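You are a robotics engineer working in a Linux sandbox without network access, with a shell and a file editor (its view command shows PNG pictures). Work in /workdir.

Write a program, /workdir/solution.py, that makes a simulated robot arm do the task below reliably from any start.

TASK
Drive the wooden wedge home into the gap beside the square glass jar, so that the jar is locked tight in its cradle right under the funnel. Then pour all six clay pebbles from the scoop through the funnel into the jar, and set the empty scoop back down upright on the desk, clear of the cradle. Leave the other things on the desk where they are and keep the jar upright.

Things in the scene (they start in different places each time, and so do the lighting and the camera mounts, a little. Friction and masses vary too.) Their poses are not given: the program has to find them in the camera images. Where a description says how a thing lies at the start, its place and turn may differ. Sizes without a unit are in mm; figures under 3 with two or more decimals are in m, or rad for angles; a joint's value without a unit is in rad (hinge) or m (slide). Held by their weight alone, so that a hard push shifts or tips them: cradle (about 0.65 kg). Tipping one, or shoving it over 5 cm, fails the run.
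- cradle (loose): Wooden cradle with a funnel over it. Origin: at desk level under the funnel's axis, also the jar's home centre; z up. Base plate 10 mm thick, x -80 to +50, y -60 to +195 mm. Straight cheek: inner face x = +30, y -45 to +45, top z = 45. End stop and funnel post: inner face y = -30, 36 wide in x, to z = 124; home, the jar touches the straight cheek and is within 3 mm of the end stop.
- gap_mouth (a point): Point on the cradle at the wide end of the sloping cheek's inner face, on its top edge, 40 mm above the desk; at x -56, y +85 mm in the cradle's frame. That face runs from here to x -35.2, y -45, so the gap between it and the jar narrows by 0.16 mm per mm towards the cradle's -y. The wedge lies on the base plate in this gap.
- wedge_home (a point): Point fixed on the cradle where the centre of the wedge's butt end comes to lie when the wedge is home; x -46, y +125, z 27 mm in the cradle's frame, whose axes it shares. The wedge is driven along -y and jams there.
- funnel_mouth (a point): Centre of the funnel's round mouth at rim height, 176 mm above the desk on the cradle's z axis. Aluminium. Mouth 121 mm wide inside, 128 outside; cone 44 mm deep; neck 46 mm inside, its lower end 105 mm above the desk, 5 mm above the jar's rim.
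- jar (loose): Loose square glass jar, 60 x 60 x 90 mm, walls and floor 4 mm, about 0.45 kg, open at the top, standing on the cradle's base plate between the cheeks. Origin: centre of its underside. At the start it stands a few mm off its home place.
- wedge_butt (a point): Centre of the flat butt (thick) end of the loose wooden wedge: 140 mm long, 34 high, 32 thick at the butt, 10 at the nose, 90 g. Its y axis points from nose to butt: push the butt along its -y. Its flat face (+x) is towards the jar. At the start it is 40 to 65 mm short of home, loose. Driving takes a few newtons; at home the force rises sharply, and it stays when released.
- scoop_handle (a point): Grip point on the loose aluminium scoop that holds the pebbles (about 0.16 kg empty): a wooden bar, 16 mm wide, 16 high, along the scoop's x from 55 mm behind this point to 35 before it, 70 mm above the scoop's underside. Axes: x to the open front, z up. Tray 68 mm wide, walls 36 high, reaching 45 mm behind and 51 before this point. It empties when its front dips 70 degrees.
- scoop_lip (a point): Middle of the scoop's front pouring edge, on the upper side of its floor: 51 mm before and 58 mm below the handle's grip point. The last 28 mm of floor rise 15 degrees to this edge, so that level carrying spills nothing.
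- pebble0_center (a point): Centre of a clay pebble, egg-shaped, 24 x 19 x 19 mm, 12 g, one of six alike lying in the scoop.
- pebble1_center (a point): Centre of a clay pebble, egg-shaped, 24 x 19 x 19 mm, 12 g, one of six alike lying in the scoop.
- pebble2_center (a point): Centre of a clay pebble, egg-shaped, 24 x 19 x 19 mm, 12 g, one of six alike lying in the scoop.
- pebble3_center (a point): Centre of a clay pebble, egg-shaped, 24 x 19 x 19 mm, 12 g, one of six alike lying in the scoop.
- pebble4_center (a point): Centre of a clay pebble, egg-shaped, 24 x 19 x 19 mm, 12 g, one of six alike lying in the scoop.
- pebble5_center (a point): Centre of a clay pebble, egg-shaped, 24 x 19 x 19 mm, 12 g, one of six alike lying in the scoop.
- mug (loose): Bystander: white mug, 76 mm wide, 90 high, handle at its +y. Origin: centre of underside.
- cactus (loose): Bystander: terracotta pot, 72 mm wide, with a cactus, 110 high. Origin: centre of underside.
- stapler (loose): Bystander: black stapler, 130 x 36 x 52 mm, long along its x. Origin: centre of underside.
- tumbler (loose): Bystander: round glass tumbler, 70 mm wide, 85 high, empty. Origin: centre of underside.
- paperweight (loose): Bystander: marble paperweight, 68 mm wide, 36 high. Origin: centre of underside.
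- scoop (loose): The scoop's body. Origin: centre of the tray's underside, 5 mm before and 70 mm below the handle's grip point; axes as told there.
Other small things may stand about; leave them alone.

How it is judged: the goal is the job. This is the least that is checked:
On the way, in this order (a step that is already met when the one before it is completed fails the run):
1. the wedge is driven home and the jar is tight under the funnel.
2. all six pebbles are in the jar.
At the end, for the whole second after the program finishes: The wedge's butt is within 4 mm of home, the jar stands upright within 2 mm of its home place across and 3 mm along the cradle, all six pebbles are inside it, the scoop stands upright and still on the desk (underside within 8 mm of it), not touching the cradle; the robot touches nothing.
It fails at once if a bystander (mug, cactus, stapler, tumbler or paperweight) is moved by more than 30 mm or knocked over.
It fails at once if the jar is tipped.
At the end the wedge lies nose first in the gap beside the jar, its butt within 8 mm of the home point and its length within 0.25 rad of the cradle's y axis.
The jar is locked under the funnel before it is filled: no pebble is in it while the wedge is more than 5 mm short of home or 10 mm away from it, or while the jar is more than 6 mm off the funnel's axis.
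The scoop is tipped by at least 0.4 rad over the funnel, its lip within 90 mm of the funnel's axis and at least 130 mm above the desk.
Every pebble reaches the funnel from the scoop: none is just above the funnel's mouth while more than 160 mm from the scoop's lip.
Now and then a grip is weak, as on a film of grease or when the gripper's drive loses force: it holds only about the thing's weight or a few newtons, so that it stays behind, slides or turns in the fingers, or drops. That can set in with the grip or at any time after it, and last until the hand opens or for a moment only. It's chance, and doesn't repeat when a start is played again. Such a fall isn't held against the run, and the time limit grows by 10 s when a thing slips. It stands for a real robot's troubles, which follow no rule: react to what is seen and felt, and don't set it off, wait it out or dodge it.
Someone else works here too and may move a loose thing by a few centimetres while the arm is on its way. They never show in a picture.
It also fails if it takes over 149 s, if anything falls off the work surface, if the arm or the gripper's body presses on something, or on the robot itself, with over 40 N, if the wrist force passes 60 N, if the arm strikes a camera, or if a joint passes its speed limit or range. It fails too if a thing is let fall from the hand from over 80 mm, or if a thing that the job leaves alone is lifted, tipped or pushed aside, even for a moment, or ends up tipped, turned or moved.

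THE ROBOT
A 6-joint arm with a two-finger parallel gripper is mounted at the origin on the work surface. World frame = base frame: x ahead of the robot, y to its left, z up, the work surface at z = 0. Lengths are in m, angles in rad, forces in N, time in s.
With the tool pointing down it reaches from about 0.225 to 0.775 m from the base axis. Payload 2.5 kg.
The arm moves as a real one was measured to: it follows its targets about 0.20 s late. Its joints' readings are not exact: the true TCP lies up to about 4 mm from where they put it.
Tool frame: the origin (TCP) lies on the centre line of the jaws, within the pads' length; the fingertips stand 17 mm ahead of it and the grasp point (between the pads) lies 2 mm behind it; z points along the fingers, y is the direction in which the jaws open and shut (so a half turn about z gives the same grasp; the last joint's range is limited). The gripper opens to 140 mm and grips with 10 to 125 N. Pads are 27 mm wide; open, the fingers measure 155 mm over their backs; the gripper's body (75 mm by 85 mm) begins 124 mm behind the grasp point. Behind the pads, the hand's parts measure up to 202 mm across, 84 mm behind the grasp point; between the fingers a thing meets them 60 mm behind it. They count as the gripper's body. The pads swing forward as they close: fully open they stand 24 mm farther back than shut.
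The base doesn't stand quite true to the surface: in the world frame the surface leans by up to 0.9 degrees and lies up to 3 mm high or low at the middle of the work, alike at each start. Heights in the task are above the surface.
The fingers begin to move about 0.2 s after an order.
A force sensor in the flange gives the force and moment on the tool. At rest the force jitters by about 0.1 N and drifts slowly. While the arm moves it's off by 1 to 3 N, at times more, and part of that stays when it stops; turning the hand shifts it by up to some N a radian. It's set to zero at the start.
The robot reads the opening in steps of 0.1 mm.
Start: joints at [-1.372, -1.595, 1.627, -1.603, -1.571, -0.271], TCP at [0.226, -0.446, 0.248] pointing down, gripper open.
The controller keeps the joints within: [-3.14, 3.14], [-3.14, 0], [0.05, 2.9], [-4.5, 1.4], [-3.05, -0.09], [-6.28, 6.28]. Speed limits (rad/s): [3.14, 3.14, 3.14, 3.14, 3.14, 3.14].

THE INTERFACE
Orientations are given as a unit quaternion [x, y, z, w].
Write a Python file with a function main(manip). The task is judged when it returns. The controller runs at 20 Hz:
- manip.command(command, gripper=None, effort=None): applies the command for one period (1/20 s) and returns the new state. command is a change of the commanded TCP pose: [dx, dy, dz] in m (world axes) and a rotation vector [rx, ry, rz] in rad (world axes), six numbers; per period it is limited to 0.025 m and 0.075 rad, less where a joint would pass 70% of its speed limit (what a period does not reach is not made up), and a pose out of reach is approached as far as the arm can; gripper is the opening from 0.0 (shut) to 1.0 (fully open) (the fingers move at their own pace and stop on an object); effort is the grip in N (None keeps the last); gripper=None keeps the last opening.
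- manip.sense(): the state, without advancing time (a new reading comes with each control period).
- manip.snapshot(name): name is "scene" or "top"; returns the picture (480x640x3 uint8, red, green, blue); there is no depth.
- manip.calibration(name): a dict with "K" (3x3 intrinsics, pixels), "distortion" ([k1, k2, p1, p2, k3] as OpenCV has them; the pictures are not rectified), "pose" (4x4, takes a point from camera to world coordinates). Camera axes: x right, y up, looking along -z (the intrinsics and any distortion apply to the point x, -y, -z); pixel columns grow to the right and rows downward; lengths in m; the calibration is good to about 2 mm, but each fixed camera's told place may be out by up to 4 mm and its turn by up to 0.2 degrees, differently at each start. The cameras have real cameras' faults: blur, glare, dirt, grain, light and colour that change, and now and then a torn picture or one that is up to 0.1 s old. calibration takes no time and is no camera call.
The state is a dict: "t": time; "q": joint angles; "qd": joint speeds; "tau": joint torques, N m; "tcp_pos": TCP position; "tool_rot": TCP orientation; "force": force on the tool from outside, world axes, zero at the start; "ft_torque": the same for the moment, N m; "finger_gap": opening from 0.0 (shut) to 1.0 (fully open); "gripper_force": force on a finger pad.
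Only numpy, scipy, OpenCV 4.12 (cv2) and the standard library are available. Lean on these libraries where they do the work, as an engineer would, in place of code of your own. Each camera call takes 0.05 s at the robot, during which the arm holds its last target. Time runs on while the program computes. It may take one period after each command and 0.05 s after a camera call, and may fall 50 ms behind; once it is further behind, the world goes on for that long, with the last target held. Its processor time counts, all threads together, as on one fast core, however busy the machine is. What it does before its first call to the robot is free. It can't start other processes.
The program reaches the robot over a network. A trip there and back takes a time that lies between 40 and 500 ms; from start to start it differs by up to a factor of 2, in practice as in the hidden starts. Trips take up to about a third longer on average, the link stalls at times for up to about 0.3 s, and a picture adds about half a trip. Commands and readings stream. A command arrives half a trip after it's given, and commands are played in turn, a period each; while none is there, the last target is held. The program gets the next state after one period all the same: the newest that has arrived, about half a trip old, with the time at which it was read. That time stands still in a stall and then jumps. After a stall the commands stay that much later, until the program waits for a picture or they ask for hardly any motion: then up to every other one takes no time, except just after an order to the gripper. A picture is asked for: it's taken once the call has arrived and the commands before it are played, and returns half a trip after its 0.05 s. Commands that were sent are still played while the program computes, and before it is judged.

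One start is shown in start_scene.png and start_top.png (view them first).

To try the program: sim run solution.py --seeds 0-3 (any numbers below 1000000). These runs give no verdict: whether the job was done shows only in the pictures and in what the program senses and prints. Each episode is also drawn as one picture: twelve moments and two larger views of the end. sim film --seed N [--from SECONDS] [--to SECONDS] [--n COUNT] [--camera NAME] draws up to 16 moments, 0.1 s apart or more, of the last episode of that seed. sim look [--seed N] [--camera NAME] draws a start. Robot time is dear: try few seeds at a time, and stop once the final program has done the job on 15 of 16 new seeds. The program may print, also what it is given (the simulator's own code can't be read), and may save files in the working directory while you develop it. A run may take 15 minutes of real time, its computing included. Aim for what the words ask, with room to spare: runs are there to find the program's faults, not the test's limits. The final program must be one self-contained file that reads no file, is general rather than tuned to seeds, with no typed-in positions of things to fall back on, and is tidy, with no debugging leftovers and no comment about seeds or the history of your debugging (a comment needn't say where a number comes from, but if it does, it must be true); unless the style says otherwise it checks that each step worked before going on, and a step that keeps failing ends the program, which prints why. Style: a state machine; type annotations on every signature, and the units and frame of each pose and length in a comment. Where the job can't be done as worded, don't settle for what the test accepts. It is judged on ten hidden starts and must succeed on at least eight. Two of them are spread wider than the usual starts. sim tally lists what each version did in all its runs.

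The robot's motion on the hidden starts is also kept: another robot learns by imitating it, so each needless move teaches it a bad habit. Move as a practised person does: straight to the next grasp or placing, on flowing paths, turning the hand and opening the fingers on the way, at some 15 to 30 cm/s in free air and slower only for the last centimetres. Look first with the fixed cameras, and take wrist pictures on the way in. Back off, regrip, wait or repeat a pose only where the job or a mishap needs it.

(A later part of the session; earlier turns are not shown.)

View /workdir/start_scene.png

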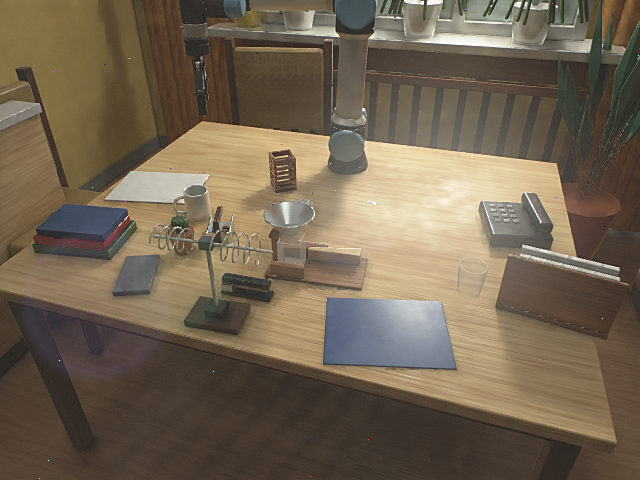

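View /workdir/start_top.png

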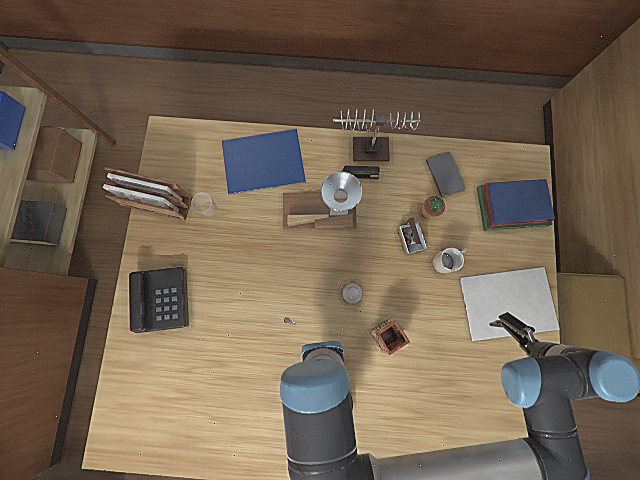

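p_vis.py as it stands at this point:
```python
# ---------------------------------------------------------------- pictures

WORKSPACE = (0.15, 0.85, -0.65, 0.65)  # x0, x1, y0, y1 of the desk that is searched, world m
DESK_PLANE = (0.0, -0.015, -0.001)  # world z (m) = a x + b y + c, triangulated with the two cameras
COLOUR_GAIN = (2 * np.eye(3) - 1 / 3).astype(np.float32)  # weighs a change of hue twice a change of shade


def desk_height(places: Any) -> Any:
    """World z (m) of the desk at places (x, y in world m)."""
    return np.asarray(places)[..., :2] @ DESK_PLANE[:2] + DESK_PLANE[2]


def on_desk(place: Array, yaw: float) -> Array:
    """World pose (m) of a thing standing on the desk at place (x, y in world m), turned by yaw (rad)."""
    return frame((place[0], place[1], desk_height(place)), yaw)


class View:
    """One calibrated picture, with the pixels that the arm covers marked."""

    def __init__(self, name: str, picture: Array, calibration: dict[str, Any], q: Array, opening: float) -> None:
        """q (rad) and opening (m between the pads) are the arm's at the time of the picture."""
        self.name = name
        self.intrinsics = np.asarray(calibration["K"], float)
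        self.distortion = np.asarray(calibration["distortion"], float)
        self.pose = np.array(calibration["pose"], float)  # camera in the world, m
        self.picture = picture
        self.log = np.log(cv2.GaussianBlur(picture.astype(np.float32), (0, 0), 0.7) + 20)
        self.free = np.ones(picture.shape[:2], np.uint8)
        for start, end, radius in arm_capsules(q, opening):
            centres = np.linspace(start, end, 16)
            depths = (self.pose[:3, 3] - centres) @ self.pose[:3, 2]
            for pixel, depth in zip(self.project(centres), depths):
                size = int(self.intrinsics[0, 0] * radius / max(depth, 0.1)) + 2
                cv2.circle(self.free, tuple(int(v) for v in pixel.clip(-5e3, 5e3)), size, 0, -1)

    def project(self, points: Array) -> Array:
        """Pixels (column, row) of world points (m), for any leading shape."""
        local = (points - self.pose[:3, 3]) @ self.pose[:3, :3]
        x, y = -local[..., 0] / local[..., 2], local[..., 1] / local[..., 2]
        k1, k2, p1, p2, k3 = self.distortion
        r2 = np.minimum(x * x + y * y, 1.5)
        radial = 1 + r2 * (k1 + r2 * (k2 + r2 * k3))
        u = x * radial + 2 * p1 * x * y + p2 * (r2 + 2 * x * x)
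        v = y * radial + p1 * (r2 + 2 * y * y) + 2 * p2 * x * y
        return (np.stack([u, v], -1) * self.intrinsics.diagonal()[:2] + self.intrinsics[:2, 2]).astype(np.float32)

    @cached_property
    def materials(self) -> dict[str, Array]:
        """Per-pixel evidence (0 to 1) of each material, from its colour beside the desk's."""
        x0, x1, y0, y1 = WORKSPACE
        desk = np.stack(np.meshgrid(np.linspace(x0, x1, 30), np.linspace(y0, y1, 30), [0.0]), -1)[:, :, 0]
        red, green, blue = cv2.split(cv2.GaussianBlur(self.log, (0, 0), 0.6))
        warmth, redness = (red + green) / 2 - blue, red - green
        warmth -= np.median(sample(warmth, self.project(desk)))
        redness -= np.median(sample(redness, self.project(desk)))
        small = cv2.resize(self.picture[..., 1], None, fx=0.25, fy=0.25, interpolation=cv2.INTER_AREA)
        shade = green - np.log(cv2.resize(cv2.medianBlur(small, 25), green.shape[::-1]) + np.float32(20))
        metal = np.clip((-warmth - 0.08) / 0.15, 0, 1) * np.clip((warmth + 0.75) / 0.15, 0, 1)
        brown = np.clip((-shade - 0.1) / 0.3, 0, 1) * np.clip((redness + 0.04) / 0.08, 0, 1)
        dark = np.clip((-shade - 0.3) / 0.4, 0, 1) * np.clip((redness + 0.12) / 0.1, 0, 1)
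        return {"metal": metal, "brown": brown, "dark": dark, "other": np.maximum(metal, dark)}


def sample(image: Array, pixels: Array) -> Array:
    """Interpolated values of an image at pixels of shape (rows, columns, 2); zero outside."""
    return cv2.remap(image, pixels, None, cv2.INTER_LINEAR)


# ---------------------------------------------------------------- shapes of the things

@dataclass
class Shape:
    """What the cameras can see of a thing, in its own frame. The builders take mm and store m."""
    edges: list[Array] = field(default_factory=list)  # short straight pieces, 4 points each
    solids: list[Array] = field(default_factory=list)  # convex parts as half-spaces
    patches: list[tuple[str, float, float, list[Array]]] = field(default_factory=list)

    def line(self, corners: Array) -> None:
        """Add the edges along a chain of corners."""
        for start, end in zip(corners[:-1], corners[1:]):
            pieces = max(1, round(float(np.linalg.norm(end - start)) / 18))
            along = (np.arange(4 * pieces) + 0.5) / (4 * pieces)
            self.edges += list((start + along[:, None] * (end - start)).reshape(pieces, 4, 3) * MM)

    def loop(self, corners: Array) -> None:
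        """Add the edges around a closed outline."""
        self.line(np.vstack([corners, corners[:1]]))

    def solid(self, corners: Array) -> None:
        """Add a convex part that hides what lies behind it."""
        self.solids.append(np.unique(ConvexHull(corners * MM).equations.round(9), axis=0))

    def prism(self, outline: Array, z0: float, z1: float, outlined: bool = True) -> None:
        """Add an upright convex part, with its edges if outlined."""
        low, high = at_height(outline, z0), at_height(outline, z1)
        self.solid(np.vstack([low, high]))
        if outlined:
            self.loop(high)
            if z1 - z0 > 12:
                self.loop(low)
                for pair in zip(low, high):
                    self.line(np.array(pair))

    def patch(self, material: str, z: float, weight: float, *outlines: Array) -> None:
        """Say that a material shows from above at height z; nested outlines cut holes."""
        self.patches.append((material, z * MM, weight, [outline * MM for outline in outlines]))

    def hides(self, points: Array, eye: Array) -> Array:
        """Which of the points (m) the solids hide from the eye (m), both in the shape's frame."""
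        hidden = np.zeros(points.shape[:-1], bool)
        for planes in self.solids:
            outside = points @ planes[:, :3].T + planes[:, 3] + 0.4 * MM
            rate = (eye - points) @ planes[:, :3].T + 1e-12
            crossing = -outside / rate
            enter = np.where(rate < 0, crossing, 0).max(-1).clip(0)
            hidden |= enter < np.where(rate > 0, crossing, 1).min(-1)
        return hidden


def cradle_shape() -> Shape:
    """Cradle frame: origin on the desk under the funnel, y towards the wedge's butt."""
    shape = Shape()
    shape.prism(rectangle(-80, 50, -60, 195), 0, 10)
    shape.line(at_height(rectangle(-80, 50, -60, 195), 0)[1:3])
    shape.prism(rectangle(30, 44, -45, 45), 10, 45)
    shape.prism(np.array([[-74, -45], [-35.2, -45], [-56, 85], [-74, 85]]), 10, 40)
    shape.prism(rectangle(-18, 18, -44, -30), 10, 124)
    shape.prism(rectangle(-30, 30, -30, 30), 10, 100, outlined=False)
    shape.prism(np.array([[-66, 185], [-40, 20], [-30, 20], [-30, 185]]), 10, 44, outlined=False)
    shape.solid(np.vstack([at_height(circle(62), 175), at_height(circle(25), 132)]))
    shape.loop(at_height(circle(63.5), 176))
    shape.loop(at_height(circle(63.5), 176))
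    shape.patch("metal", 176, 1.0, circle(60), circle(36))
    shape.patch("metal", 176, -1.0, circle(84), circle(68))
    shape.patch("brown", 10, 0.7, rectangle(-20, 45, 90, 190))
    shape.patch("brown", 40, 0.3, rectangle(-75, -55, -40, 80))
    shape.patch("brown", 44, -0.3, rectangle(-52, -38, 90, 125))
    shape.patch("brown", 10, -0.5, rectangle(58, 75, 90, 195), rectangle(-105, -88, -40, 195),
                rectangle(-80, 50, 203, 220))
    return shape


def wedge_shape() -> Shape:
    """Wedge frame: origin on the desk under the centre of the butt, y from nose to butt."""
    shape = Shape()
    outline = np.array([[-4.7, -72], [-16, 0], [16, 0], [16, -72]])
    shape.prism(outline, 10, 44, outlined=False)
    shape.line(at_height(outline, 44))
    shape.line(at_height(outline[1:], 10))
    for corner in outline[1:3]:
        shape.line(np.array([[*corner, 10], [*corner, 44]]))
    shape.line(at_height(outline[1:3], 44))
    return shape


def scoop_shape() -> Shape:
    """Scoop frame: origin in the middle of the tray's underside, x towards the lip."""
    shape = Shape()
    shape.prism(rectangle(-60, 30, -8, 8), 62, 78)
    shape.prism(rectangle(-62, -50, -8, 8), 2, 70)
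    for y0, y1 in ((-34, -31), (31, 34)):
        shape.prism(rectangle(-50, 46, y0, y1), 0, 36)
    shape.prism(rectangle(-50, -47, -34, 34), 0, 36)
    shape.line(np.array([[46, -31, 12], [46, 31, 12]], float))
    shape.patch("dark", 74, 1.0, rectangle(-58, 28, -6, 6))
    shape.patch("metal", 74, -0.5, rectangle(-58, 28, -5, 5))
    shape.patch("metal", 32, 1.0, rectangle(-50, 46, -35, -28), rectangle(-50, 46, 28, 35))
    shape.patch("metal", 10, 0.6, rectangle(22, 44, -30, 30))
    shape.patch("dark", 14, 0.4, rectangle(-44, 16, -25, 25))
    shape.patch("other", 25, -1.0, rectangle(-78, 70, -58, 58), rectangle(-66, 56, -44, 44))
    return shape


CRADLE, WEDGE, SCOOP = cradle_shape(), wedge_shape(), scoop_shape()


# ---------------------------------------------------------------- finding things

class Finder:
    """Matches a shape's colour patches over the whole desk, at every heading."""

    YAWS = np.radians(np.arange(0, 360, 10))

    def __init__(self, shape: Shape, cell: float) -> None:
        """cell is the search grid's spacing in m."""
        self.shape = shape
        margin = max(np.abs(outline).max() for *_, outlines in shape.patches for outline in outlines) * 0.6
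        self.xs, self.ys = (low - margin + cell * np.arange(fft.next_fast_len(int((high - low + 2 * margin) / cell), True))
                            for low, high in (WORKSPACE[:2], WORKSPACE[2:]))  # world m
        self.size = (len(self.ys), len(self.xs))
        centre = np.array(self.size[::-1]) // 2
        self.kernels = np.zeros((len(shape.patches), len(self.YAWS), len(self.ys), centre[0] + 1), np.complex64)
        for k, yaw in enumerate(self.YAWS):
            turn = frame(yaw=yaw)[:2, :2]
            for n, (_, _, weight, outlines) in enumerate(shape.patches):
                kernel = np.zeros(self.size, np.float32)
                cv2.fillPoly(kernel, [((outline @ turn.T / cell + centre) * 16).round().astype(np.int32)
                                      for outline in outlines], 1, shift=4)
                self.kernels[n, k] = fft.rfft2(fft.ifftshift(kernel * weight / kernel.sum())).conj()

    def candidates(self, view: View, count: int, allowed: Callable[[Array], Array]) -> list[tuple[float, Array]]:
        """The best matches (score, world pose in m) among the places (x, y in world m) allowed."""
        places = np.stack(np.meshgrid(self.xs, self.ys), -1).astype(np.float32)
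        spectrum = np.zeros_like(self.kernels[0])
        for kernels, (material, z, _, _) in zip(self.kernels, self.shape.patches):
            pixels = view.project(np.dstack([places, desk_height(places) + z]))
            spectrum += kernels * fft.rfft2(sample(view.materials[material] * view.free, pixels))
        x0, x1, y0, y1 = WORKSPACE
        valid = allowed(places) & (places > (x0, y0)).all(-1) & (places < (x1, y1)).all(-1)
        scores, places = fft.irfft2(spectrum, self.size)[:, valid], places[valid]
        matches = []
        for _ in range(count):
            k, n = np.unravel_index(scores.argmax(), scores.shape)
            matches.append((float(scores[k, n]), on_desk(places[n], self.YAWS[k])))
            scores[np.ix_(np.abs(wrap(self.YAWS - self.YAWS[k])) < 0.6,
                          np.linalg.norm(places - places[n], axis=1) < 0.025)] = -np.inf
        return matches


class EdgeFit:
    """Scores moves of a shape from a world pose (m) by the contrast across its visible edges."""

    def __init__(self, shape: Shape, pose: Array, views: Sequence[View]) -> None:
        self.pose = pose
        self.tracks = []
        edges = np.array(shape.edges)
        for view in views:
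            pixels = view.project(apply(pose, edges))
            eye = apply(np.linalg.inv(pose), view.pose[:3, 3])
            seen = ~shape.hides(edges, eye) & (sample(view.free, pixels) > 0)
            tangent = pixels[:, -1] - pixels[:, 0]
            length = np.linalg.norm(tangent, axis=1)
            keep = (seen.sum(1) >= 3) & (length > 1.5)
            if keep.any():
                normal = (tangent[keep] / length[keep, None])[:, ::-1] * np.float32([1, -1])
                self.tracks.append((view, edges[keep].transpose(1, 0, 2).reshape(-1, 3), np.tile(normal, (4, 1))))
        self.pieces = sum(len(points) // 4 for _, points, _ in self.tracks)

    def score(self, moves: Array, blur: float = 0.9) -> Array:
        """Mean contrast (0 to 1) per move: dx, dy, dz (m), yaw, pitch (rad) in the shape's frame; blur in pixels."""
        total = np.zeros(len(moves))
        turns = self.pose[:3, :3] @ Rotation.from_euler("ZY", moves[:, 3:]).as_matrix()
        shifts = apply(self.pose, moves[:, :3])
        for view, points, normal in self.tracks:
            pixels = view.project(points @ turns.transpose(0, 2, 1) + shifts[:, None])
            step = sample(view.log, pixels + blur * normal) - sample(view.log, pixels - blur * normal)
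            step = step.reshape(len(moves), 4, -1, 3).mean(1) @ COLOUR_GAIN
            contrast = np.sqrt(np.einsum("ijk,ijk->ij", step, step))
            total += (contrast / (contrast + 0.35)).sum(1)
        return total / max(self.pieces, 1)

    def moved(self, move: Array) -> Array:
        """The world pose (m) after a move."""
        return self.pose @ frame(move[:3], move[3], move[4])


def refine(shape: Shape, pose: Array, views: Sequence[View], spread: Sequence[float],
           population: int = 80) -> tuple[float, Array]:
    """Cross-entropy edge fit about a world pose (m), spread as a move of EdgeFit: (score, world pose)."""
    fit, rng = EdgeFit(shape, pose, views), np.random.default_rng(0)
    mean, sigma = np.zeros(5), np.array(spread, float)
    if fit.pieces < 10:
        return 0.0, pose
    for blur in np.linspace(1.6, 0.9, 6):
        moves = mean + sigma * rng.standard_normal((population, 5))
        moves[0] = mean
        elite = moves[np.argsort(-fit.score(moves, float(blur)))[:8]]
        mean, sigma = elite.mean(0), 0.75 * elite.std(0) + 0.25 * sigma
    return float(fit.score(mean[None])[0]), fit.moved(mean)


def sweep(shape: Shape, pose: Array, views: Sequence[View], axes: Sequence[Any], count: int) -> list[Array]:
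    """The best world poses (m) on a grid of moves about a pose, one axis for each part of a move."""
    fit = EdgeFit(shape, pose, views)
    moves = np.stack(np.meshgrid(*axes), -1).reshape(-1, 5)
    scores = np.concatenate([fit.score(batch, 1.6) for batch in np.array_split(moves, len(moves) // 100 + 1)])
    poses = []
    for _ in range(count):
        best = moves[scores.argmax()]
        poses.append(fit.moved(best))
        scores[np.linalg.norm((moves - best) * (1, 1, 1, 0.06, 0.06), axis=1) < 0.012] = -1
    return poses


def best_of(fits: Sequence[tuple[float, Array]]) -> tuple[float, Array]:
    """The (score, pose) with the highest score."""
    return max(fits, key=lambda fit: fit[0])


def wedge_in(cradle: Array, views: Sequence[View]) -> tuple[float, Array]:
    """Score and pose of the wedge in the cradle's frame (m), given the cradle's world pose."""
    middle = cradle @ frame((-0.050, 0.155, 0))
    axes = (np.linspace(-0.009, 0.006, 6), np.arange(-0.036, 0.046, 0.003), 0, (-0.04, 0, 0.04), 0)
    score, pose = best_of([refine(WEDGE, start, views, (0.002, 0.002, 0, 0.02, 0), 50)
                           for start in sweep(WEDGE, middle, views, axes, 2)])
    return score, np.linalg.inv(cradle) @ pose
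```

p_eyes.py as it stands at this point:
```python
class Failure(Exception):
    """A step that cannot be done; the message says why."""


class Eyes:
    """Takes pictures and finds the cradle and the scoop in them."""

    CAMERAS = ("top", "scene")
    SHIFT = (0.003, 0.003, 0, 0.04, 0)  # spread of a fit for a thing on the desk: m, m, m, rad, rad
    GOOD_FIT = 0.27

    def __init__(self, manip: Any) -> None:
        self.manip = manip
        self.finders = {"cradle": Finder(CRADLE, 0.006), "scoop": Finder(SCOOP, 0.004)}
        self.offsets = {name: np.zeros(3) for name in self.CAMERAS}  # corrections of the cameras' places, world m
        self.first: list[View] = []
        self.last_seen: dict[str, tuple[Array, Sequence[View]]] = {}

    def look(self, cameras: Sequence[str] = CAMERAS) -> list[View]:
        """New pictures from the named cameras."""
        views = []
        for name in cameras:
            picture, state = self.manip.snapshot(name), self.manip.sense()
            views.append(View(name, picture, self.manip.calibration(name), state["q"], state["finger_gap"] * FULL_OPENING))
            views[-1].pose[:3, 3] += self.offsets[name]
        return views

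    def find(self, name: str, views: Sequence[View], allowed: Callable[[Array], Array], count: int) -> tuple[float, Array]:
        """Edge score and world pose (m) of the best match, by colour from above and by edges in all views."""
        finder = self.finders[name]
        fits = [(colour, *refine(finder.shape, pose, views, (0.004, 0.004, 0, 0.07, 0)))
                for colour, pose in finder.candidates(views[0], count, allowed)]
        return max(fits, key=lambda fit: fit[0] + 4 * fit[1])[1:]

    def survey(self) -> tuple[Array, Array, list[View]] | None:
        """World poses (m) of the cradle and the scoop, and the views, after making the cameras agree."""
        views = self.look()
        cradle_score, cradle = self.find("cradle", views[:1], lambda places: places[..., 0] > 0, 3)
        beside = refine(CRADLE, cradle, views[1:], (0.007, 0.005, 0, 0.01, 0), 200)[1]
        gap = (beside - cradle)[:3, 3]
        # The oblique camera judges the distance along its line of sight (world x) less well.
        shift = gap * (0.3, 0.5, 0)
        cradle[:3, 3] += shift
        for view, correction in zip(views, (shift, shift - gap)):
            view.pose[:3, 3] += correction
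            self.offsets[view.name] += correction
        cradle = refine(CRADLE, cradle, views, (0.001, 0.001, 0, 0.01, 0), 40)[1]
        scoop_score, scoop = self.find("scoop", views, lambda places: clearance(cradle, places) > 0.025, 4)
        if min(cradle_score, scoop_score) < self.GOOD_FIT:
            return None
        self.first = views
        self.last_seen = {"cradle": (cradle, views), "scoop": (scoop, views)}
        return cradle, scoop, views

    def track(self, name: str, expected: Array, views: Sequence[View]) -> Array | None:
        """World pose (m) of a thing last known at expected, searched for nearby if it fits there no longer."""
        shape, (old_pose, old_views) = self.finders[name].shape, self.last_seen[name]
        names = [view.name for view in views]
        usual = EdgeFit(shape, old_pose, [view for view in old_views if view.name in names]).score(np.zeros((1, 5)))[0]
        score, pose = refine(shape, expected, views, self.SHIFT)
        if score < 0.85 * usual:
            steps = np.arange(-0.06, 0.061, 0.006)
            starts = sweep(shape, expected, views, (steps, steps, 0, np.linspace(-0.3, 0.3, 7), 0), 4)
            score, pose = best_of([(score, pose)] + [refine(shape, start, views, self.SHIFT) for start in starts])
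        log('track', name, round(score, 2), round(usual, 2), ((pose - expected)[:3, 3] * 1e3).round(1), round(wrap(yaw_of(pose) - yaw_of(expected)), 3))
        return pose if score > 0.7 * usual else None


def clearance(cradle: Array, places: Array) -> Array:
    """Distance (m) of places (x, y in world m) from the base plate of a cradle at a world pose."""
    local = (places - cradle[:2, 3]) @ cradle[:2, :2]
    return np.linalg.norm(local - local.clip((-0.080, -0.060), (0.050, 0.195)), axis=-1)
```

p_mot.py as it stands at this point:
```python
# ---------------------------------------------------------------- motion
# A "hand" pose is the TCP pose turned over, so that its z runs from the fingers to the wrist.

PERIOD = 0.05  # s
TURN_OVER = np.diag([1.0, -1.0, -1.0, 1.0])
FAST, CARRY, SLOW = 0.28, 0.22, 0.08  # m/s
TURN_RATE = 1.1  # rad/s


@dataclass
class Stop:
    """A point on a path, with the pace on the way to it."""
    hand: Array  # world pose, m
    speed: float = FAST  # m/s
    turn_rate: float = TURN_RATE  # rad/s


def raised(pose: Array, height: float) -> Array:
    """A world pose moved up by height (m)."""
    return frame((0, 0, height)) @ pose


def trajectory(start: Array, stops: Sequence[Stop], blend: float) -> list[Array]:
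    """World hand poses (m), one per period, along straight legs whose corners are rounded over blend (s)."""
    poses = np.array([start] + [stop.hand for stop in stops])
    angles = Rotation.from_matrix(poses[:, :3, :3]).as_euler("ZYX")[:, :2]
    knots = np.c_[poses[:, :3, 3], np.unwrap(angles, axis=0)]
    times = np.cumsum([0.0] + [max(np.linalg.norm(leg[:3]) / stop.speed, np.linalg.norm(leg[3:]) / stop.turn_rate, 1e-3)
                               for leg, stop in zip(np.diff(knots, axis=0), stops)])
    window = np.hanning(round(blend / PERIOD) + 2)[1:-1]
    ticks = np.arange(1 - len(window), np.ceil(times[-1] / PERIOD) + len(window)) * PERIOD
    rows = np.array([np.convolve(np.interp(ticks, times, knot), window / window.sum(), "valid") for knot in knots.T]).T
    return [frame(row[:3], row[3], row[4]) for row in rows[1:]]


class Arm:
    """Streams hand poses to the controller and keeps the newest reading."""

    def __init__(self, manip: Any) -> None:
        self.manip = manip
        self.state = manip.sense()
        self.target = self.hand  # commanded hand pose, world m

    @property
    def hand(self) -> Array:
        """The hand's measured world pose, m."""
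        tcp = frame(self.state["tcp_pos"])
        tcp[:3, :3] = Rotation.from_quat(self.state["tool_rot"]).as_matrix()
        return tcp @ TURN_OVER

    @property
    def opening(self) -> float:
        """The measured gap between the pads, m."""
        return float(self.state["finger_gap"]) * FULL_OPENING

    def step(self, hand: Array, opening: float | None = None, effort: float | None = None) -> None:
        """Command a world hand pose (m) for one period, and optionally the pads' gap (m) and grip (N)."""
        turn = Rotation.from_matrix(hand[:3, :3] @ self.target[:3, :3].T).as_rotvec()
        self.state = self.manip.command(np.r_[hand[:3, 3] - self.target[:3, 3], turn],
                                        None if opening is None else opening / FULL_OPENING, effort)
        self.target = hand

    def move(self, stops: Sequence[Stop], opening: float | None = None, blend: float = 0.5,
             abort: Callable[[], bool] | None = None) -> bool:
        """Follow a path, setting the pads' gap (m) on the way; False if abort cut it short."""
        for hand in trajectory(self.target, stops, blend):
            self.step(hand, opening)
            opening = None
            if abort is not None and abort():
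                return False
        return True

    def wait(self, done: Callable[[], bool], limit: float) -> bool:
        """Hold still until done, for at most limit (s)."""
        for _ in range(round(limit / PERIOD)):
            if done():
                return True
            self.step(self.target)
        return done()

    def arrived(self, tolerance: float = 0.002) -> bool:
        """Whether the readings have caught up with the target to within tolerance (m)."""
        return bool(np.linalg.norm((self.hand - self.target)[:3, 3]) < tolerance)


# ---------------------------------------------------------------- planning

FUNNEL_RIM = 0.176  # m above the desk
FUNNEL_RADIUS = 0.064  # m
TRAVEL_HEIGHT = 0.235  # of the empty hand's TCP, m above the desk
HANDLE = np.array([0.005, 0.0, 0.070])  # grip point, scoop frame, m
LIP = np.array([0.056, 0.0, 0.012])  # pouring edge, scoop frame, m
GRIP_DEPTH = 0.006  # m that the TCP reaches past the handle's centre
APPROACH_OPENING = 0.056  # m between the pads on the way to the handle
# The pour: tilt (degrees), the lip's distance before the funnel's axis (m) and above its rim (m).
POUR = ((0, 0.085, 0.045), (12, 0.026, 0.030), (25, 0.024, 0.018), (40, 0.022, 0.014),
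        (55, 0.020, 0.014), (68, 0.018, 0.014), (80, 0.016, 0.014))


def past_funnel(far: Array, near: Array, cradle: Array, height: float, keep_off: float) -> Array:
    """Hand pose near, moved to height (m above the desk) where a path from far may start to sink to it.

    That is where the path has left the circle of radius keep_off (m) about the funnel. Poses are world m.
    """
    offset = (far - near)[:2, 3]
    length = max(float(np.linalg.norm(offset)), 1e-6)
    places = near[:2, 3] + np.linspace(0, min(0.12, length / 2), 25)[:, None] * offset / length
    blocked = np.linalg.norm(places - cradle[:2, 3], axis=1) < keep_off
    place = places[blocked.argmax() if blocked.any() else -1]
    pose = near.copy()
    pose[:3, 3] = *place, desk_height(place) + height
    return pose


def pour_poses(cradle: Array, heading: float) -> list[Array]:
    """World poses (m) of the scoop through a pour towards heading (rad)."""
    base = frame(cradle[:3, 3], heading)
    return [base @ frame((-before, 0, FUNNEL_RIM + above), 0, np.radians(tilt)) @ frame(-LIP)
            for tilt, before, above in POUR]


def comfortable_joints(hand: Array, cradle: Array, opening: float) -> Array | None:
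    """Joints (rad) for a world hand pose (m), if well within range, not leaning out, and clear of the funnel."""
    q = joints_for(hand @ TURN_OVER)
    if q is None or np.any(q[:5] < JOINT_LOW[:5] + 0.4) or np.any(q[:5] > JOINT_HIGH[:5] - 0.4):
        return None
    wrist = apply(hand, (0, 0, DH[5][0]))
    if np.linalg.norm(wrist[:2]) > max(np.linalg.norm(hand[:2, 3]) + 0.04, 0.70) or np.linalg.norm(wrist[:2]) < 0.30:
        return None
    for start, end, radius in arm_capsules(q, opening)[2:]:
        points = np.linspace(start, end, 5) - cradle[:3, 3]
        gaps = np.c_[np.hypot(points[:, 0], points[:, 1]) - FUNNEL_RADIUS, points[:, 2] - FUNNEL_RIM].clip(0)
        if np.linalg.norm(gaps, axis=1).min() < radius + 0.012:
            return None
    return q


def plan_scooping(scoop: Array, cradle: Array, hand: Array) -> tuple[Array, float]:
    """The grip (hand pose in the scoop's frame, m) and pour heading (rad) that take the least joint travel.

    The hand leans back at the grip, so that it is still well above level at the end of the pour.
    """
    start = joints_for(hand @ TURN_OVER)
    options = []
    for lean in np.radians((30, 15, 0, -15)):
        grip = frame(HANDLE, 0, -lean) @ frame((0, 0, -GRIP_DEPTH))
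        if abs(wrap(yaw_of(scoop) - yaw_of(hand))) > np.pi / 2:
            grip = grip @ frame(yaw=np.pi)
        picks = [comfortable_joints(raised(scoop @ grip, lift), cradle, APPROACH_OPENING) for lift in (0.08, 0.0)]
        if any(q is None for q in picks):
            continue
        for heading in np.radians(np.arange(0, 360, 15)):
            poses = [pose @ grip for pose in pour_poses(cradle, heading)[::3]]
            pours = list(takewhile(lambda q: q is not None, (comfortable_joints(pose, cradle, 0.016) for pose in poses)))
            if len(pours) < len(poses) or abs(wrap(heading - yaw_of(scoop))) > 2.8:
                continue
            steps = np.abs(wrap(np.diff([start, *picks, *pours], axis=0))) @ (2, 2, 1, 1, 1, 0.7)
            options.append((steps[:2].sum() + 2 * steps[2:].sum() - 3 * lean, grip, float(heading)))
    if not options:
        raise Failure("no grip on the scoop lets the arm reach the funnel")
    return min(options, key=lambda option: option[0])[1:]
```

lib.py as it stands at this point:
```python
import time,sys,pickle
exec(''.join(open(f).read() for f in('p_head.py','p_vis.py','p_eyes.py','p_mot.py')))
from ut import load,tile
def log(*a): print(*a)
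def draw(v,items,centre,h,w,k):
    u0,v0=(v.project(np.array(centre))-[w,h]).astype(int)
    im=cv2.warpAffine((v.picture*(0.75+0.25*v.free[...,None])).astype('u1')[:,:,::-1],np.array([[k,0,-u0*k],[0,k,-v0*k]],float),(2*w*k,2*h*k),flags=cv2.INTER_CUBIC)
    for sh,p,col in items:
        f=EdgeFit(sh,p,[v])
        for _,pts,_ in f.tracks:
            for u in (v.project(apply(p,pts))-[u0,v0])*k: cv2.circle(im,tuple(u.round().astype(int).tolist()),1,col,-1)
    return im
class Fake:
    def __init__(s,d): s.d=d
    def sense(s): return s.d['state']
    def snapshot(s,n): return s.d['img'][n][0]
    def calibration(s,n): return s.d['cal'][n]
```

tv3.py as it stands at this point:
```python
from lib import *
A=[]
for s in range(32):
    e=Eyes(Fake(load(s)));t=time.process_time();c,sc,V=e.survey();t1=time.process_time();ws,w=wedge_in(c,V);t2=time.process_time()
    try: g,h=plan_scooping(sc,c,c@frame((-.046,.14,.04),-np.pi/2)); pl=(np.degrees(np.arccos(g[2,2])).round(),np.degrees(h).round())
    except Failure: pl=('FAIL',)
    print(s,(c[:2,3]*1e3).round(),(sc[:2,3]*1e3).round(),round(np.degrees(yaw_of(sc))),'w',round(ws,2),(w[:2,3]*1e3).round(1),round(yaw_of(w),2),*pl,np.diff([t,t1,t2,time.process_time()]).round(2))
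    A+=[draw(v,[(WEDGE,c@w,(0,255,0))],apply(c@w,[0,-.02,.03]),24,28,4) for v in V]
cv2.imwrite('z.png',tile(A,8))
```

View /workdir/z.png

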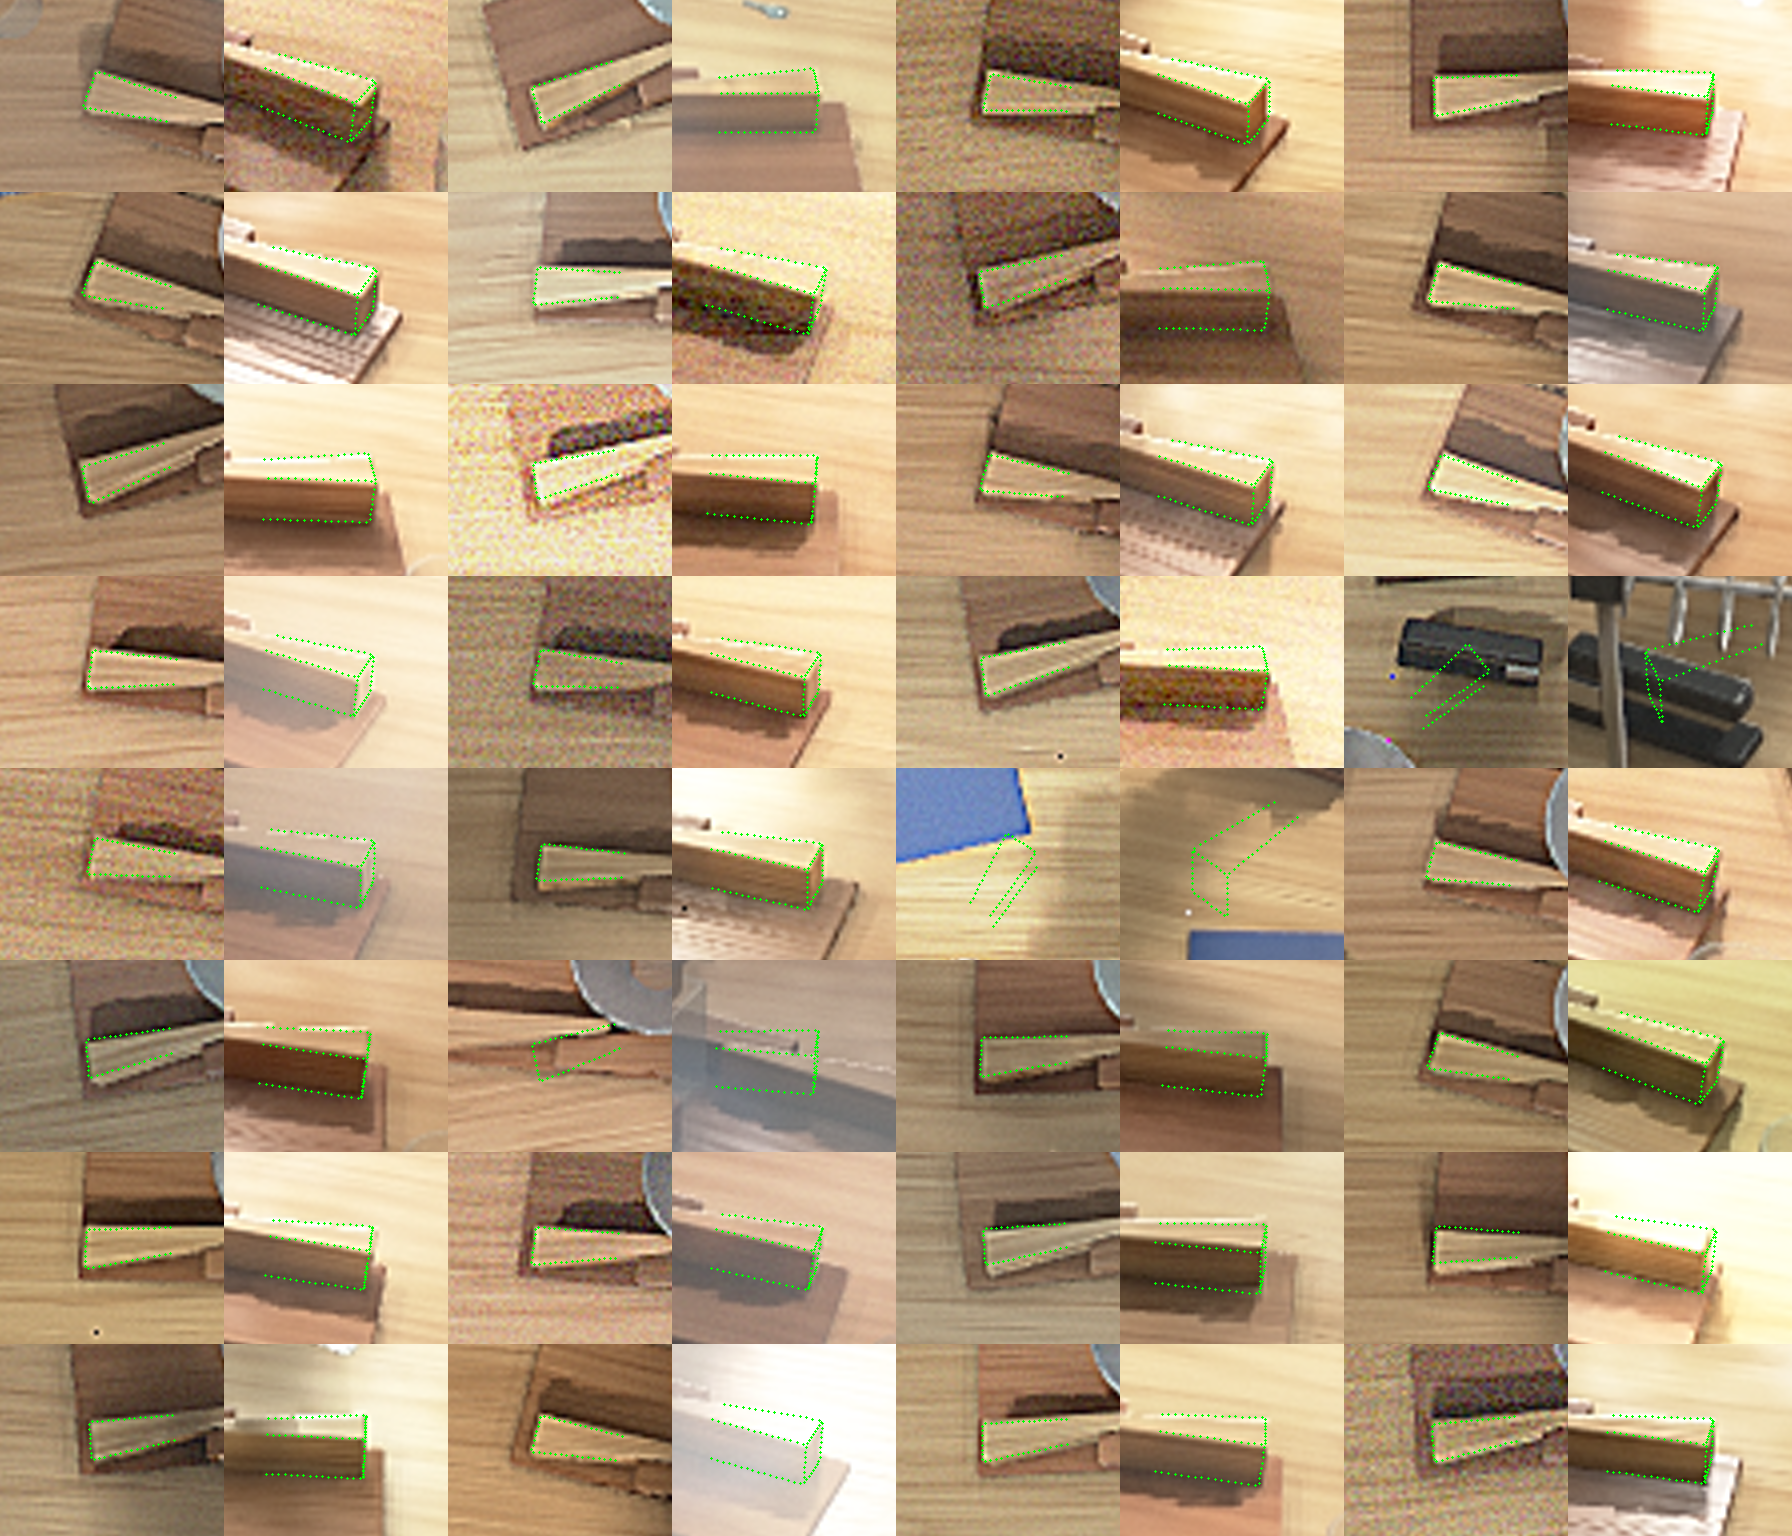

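```bash
cd /workdir; cat > t.py <<'E'
from lib import *
for s,pp in ((0,[((350,115),(221,257)),((345,145),(226,322))]),(1,[((375,139),(194,233))]),(6,[((354,118),(219,259))])):
  d=load(s)
  for px in pp:
    A=np.zeros((3,3));B=np.zeros(3)
    for c,(u,v) in zip(('top','scene'),px):
        K=d['cal'][c]['K'];T=d['cal'][c]['pose'];r=T[:3,:3]@[(u-K[0,2])/K[0,0],-(v-K[1,2])/K[1,1],-1];r/=np.linalg.norm(r);M=np.eye(3)-np.outer(r,r);A+=M;B+=M@T[:3,3]
    print(np.linalg.solve(A,B))
A=[]
for s in (15,18,21,11,9,0):
    v=Eyes(Fake(load(s))).look()[0];m=v.materials
    A+=[x[140:330,200:480] for x in [v.picture[:,:,::-1]]+[cv2.cvtColor((m[k]*255).astype('u1'),8) for k in('metal','brown','dark')]]
cv2.imwrite('z.png',cv2.resize(tile(A,4),None,fx=1.5,fy=1.5))
E
python3 t.py
```

View /workdir/z.png

```text
[ 0.87883715 -0.04430249  0.22136859]
[ 0.87837275 -0.04869103  0.02821237]
[ 0.81006094 -0.1246998   0.21076482]
[ 0.88273415 -0.04297228  0.21956203]
```

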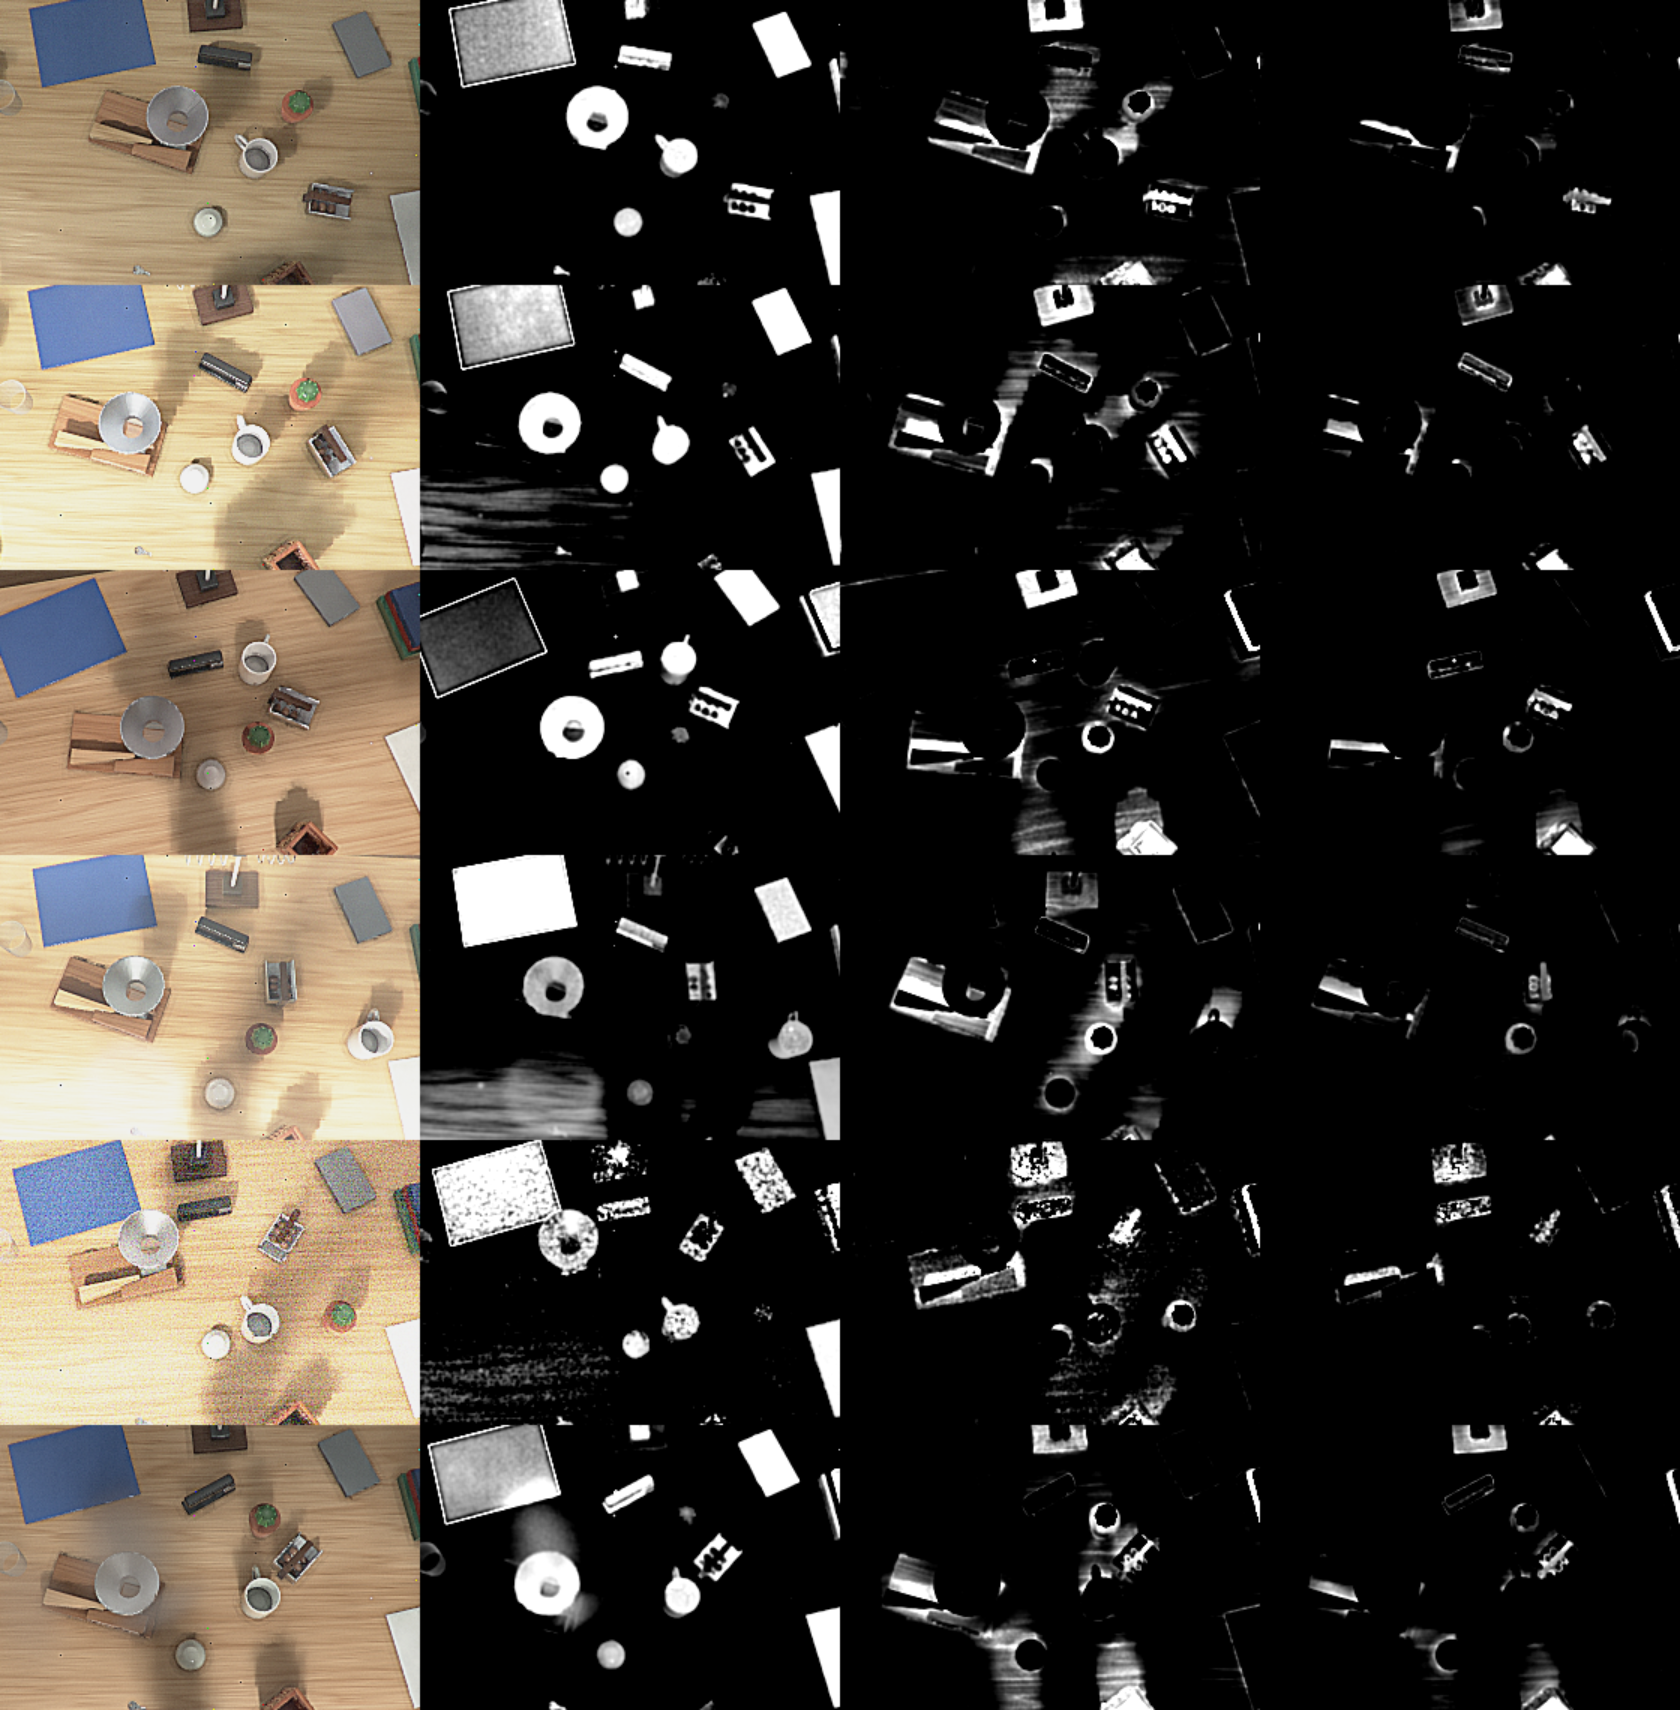

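```bash
cd /workdir; cat > rep.py <<'E'
def rep(f,a,b):
    s=open(f).read(); assert s.count(a)==1,(f,a,s.count(a)); open(f,'w').write(s.replace(a,b))
E
python3 - <<'E'
from rep import rep
rep('p_vis.py',"brown = np.clip((-shade - 0.1) / 0.3, 0, 1) * np.clip((redness + 0.04) / 0.08, 0, 1)","brown = np.clip((redness - 0.02) / 0.07, 0, 1)")
rep('p_vis.py',"""                self.tracks.append((view, edges[keep].transpose(1, 0, 2).reshape(-1, 3), np.tile(normal, (4, 1))))
        self.pieces = sum(len(points) // 4 for _, points, _ in self.tracks)
""","""                normal, points = np.tile(normal, (4, 1)), edges[keep].transpose(1, 0, 2).reshape(-1, 3)
                # Haze flattens a picture, so contrast is judged against that found round about.
                around = view.project(apply(pose, points)) + np.arange(-8, 9, dtype=np.float32)[:, None, None] * normal
                typical = np.clip(np.percentile(view.contrast(around, normal), 85), 0.1, 0.5)
                self.tracks.append((view, points, normal, typical))
        self.pieces = sum(len(points) // 4 for _, points, _, _ in self.tracks)
""")
rep('p_vis.py',"""        for view, points, normal in self.tracks:
            pixels = view.project(points @ turns.transpose(0, 2, 1) + shifts[:, None])
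            step = sample(view.log, pixels + blur * normal) - sample(view.log, pixels - blur * normal)
            step = step.reshape(len(moves), 4, -1, 3).mean(1) @ COLOUR_GAIN
            contrast = np.sqrt(np.einsum("ijk,ijk->ij", step, step))
            total += (contrast / (contrast + 0.35)).sum(1)
""","""        for view, points, normal, typical in self.tracks:
            contrast = view.contrast(view.project(points @ turns.transpose(0, 2, 1) + shifts[:, None]), blur * normal)
            total += (contrast / (contrast + typical)).sum(1)
""")
rep('p_vis.py',"""    @cached_property
""",'''    def contrast(self, pixels: Array, across: Array) -> Array:
        """Colour step over edge pieces; each row of pixels lists their first, second, third, then fourth points."""
        step = sample(self.log, pixels + across) - sample(self.log, pixels - across)
        step = step.reshape(len(pixels), 4, -1, 3).mean(1) @ COLOUR_GAIN
        return np.sqrt(np.einsum("ijk,ijk->ij", step, step))

    @cached_property
''')
rep('p_eyes.py',"""        beside =""","""        turned = [sweep(CRADLE, cradle @ frame(yaw=yaw), views[:1], (0, 0, 0, np.linspace(-0.4, 0.4, 41), 0), 1)[0]
                  for yaw in np.radians(np.arange(0, 360, 45))]
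        cradle_score, cradle = best_of([refine(CRADLE, pose, views[:1], self.SHIFT, 40) for pose in turned])
        beside =""")
rep('p_eyes.py',"cradle_score, cradle = self.find(\"cradle\", views[:1], lambda places: places[..., 0] > 0, 3)","cradle = self.find(\"cradle\", views[:1], lambda places: places[..., 0] > 0, 3)[1]")
rep('p_mot.py',"""    wrist = apply(hand, (0, 0, DH[5][0]))
    if np.linalg.norm(wrist[:2]) > max(np.linalg.norm(hand[:2, 3]) + 0.04, 0.70) or np.linalg.norm(wrist[:2]) < 0.30:
        return None
""","""    wrist = apply(hand, (0, 0, DH[5][0]))
    if wrist[0] > max(hand[0, 3] + 0.02, WRIST_LIMITS[1]) or np.linalg.norm(wrist[:2]) < WRIST_LIMITS[0]:
        return None
""")
rep('p_mot.py',"# The pour: tilt","WRIST_LIMITS = (0.30, 0.72)  # m: least distance from the base axis; greatest world x, short of tall clutter\n# The pour: tilt")
rep('lib.py',"_,pts,_ in","_,pts,_,_ in")
E
sed -i "s/(c\[:2,3\]\*1e3).round(),/(c[:2,3]*1e3).round(),round(np.degrees(yaw_of(c))),/" tv3.py; OMP_NUM_THREADS=1 python3 tv3.py
```

```text
0 [484. 154.] -17 [ 566. -221.] -45 w 0.48 [-56.4 185.6] -0.04 0.0 285.0 [0.38 0.01 0.09]
1 [502.  71.] 15 [ 538. -136.] 26 w 0.54 [-52.2 168.1] 0.01 15.0 90.0 [0.39 0.01 0.09]
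2 [572.  -4.] -14 [ 602. -306.] -143 w 0.48 [-56.3 178.7] -0.01 15.0 270.0 [0.42 0.02 0.07]
3 [515.  -4.] 2 [ 527. -165.] 172 w 0.54 [-58.7 170.7] 0.02 15.0 90.0 [0.4  0.02 0.1 ]
4 [591. 115.] -14 [ 540. -117.] 131 w 0.49 [-54.9 179. ] 0.01 30.0 90.0 [0.41 0.02 0.09]
5 [556. 187.] -8 [ 576. -209.] -137 w 0.43 [-56.9 186.4] -0.01 30.0 300.0 [0.4  0.02 0.09]
6 [621. 206.] 14 [ 474. -355.] -12 w 0.48 [-56.7 176.3] -0.01 15.0 105.0 [0.42 0.02 0.07]
7 [489.  71.] -11 [ 486. -215.] -130 w 0.52 [-59.6 174.5] 0.04 30.0 285.0 [0.39 0.02 0.11]
8 [596. 252.] 10 [542. -80.] -138 w 0.5 [-57.2 177.2] 0.02 30.0 105.0 [0.41 0.01 0.07]
9 [618. 119.] 10 [ 654. -185.] 143 w 0.46 [-50.9 178.2] -0.06 15.0 90.0 [0.37 0.01 0.06]
10 [557.  42.] -13 [ 500. -257.] 149 w 0.46 [-57.3 186. ] -0.01 30.0 90.0 [0.35 0.01 0.08]
11 [533. 166.] -17 [ 602. -161.] 4 w 0.49 [-58.1 180.4] 0.01 15.0 105.0 [0.38 0.01 0.08]
12 [481.  48.] -12 [558. -97.] -158 w 0.43 [-56.4 183.1] 0.03 0.0 270.0 [0.37 0.01 0.09]
13 [544.  31.] -9 [ 647. -242.] 51 w 0.45 [-55.9 185.1] -0.02 15.0 90.0 [0.37 0.01 0.09]
14 [479. 211.] 12 [ 502. -135.] 123 w 0.48 [-55.8 177.7] 0.01 30.0 105.0 [0.43 0.02 0.1 ]
15 [558.  84.] -16 [ 414. -267.] -97 w 0.45 [-54.3 185.6] 0.02 30.0 300.0 [0.4  0.01 0.09]
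16 [609.  10.] -6 [ 570. -143.] 6 w 0.45 [-56.  183.5] -0.0 15.0 75.0 [0.4  0.01 0.06]
17 [591. -24.] -5 [ 439. -235.] 61 w 0.53 [-52.8 170.1] -0.01 30.0 75.0 [0.39 0.02 0.08]
18 [506. 175.] -15 [ 476. -270.] -147 w 0.5 [-57.3 171.3] -0.01 30.0 300.0 [0.42 0.02 0.09]
19 [496. 257.] -16 [ 538. -395.] 68 w 0.49 [-59.1 182.3] 0.03 15.0 120.0 [0.38 0.01 0.08]
20 [531. 230.] 1 [ 616. -269.] 101 w 0.48 [-58.2 174.7] 0.03 15.0 105.0 [0.28 0.01 0.07]
21 [510. 107.] -15 [ 532. -217.] -125 w 0.49 [-54.3 180.4] -0.02 30.0 285.0 [0.32 0.01 0.09]
22 [480. 211.] 5 [ 509. -282.] -133 w 0.53 [-53.1 179.3] -0.01 30.0 300.0 [0.41 0.01 0.1 ]
23 [536. 185.] -13 [455. -95.] -90 w 0.49 [-54.7 177.4] -0.02 30.0 300.0 [0.42 0.02 0.09]
24 [470. 167.] 0 [ 407. -270.] -169 w 0.46 [-47.2 186.9] -0.05 30.0 105.0 [0.41 0.02 0.11]
25 [464. 187.] -5 [ 624. -228.] -172 w 0.47 [-55.1 172.4] 0.02 0.0 285.0 [0.39 0.02 0.08]
26 [645.  28.] 7 [ 522. -411.] 120 w 0.5 [-48.1 173.3] -0.04 15.0 90.0 [0.42 0.02 0.08]
27 [515. 110.] -4 [ 652. -156.] 68 w 0.47 [-58.4 179.9] 0.01 30.0 90.0 [0.38 0.02 0.1 ]
28 [509.  45.] 11 [ 585. -142.] -112 w 0.53 [-53.6 180.7] -0.02 30.0 285.0 [0.38 0.02 0.1 ]
29 [551.  17.] -8 [ 613. -193.] 7 w 0.45 [-52.4 172.2] -0.04 15.0 90.0 [0.39 0.02 0.09]
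30 [534. 217.] 3 [ 539. -340.] 155 w 0.44 [-52.6 178.5] 0.03 15.0 105.0 [0.37 0.02 0.09]
31 [530.  65.] -2 [ 487. -201.] -43 w 0.52 [-57.5 174.2] 0.02 15.0 90.0 [0.38 0.01 0.09]
```

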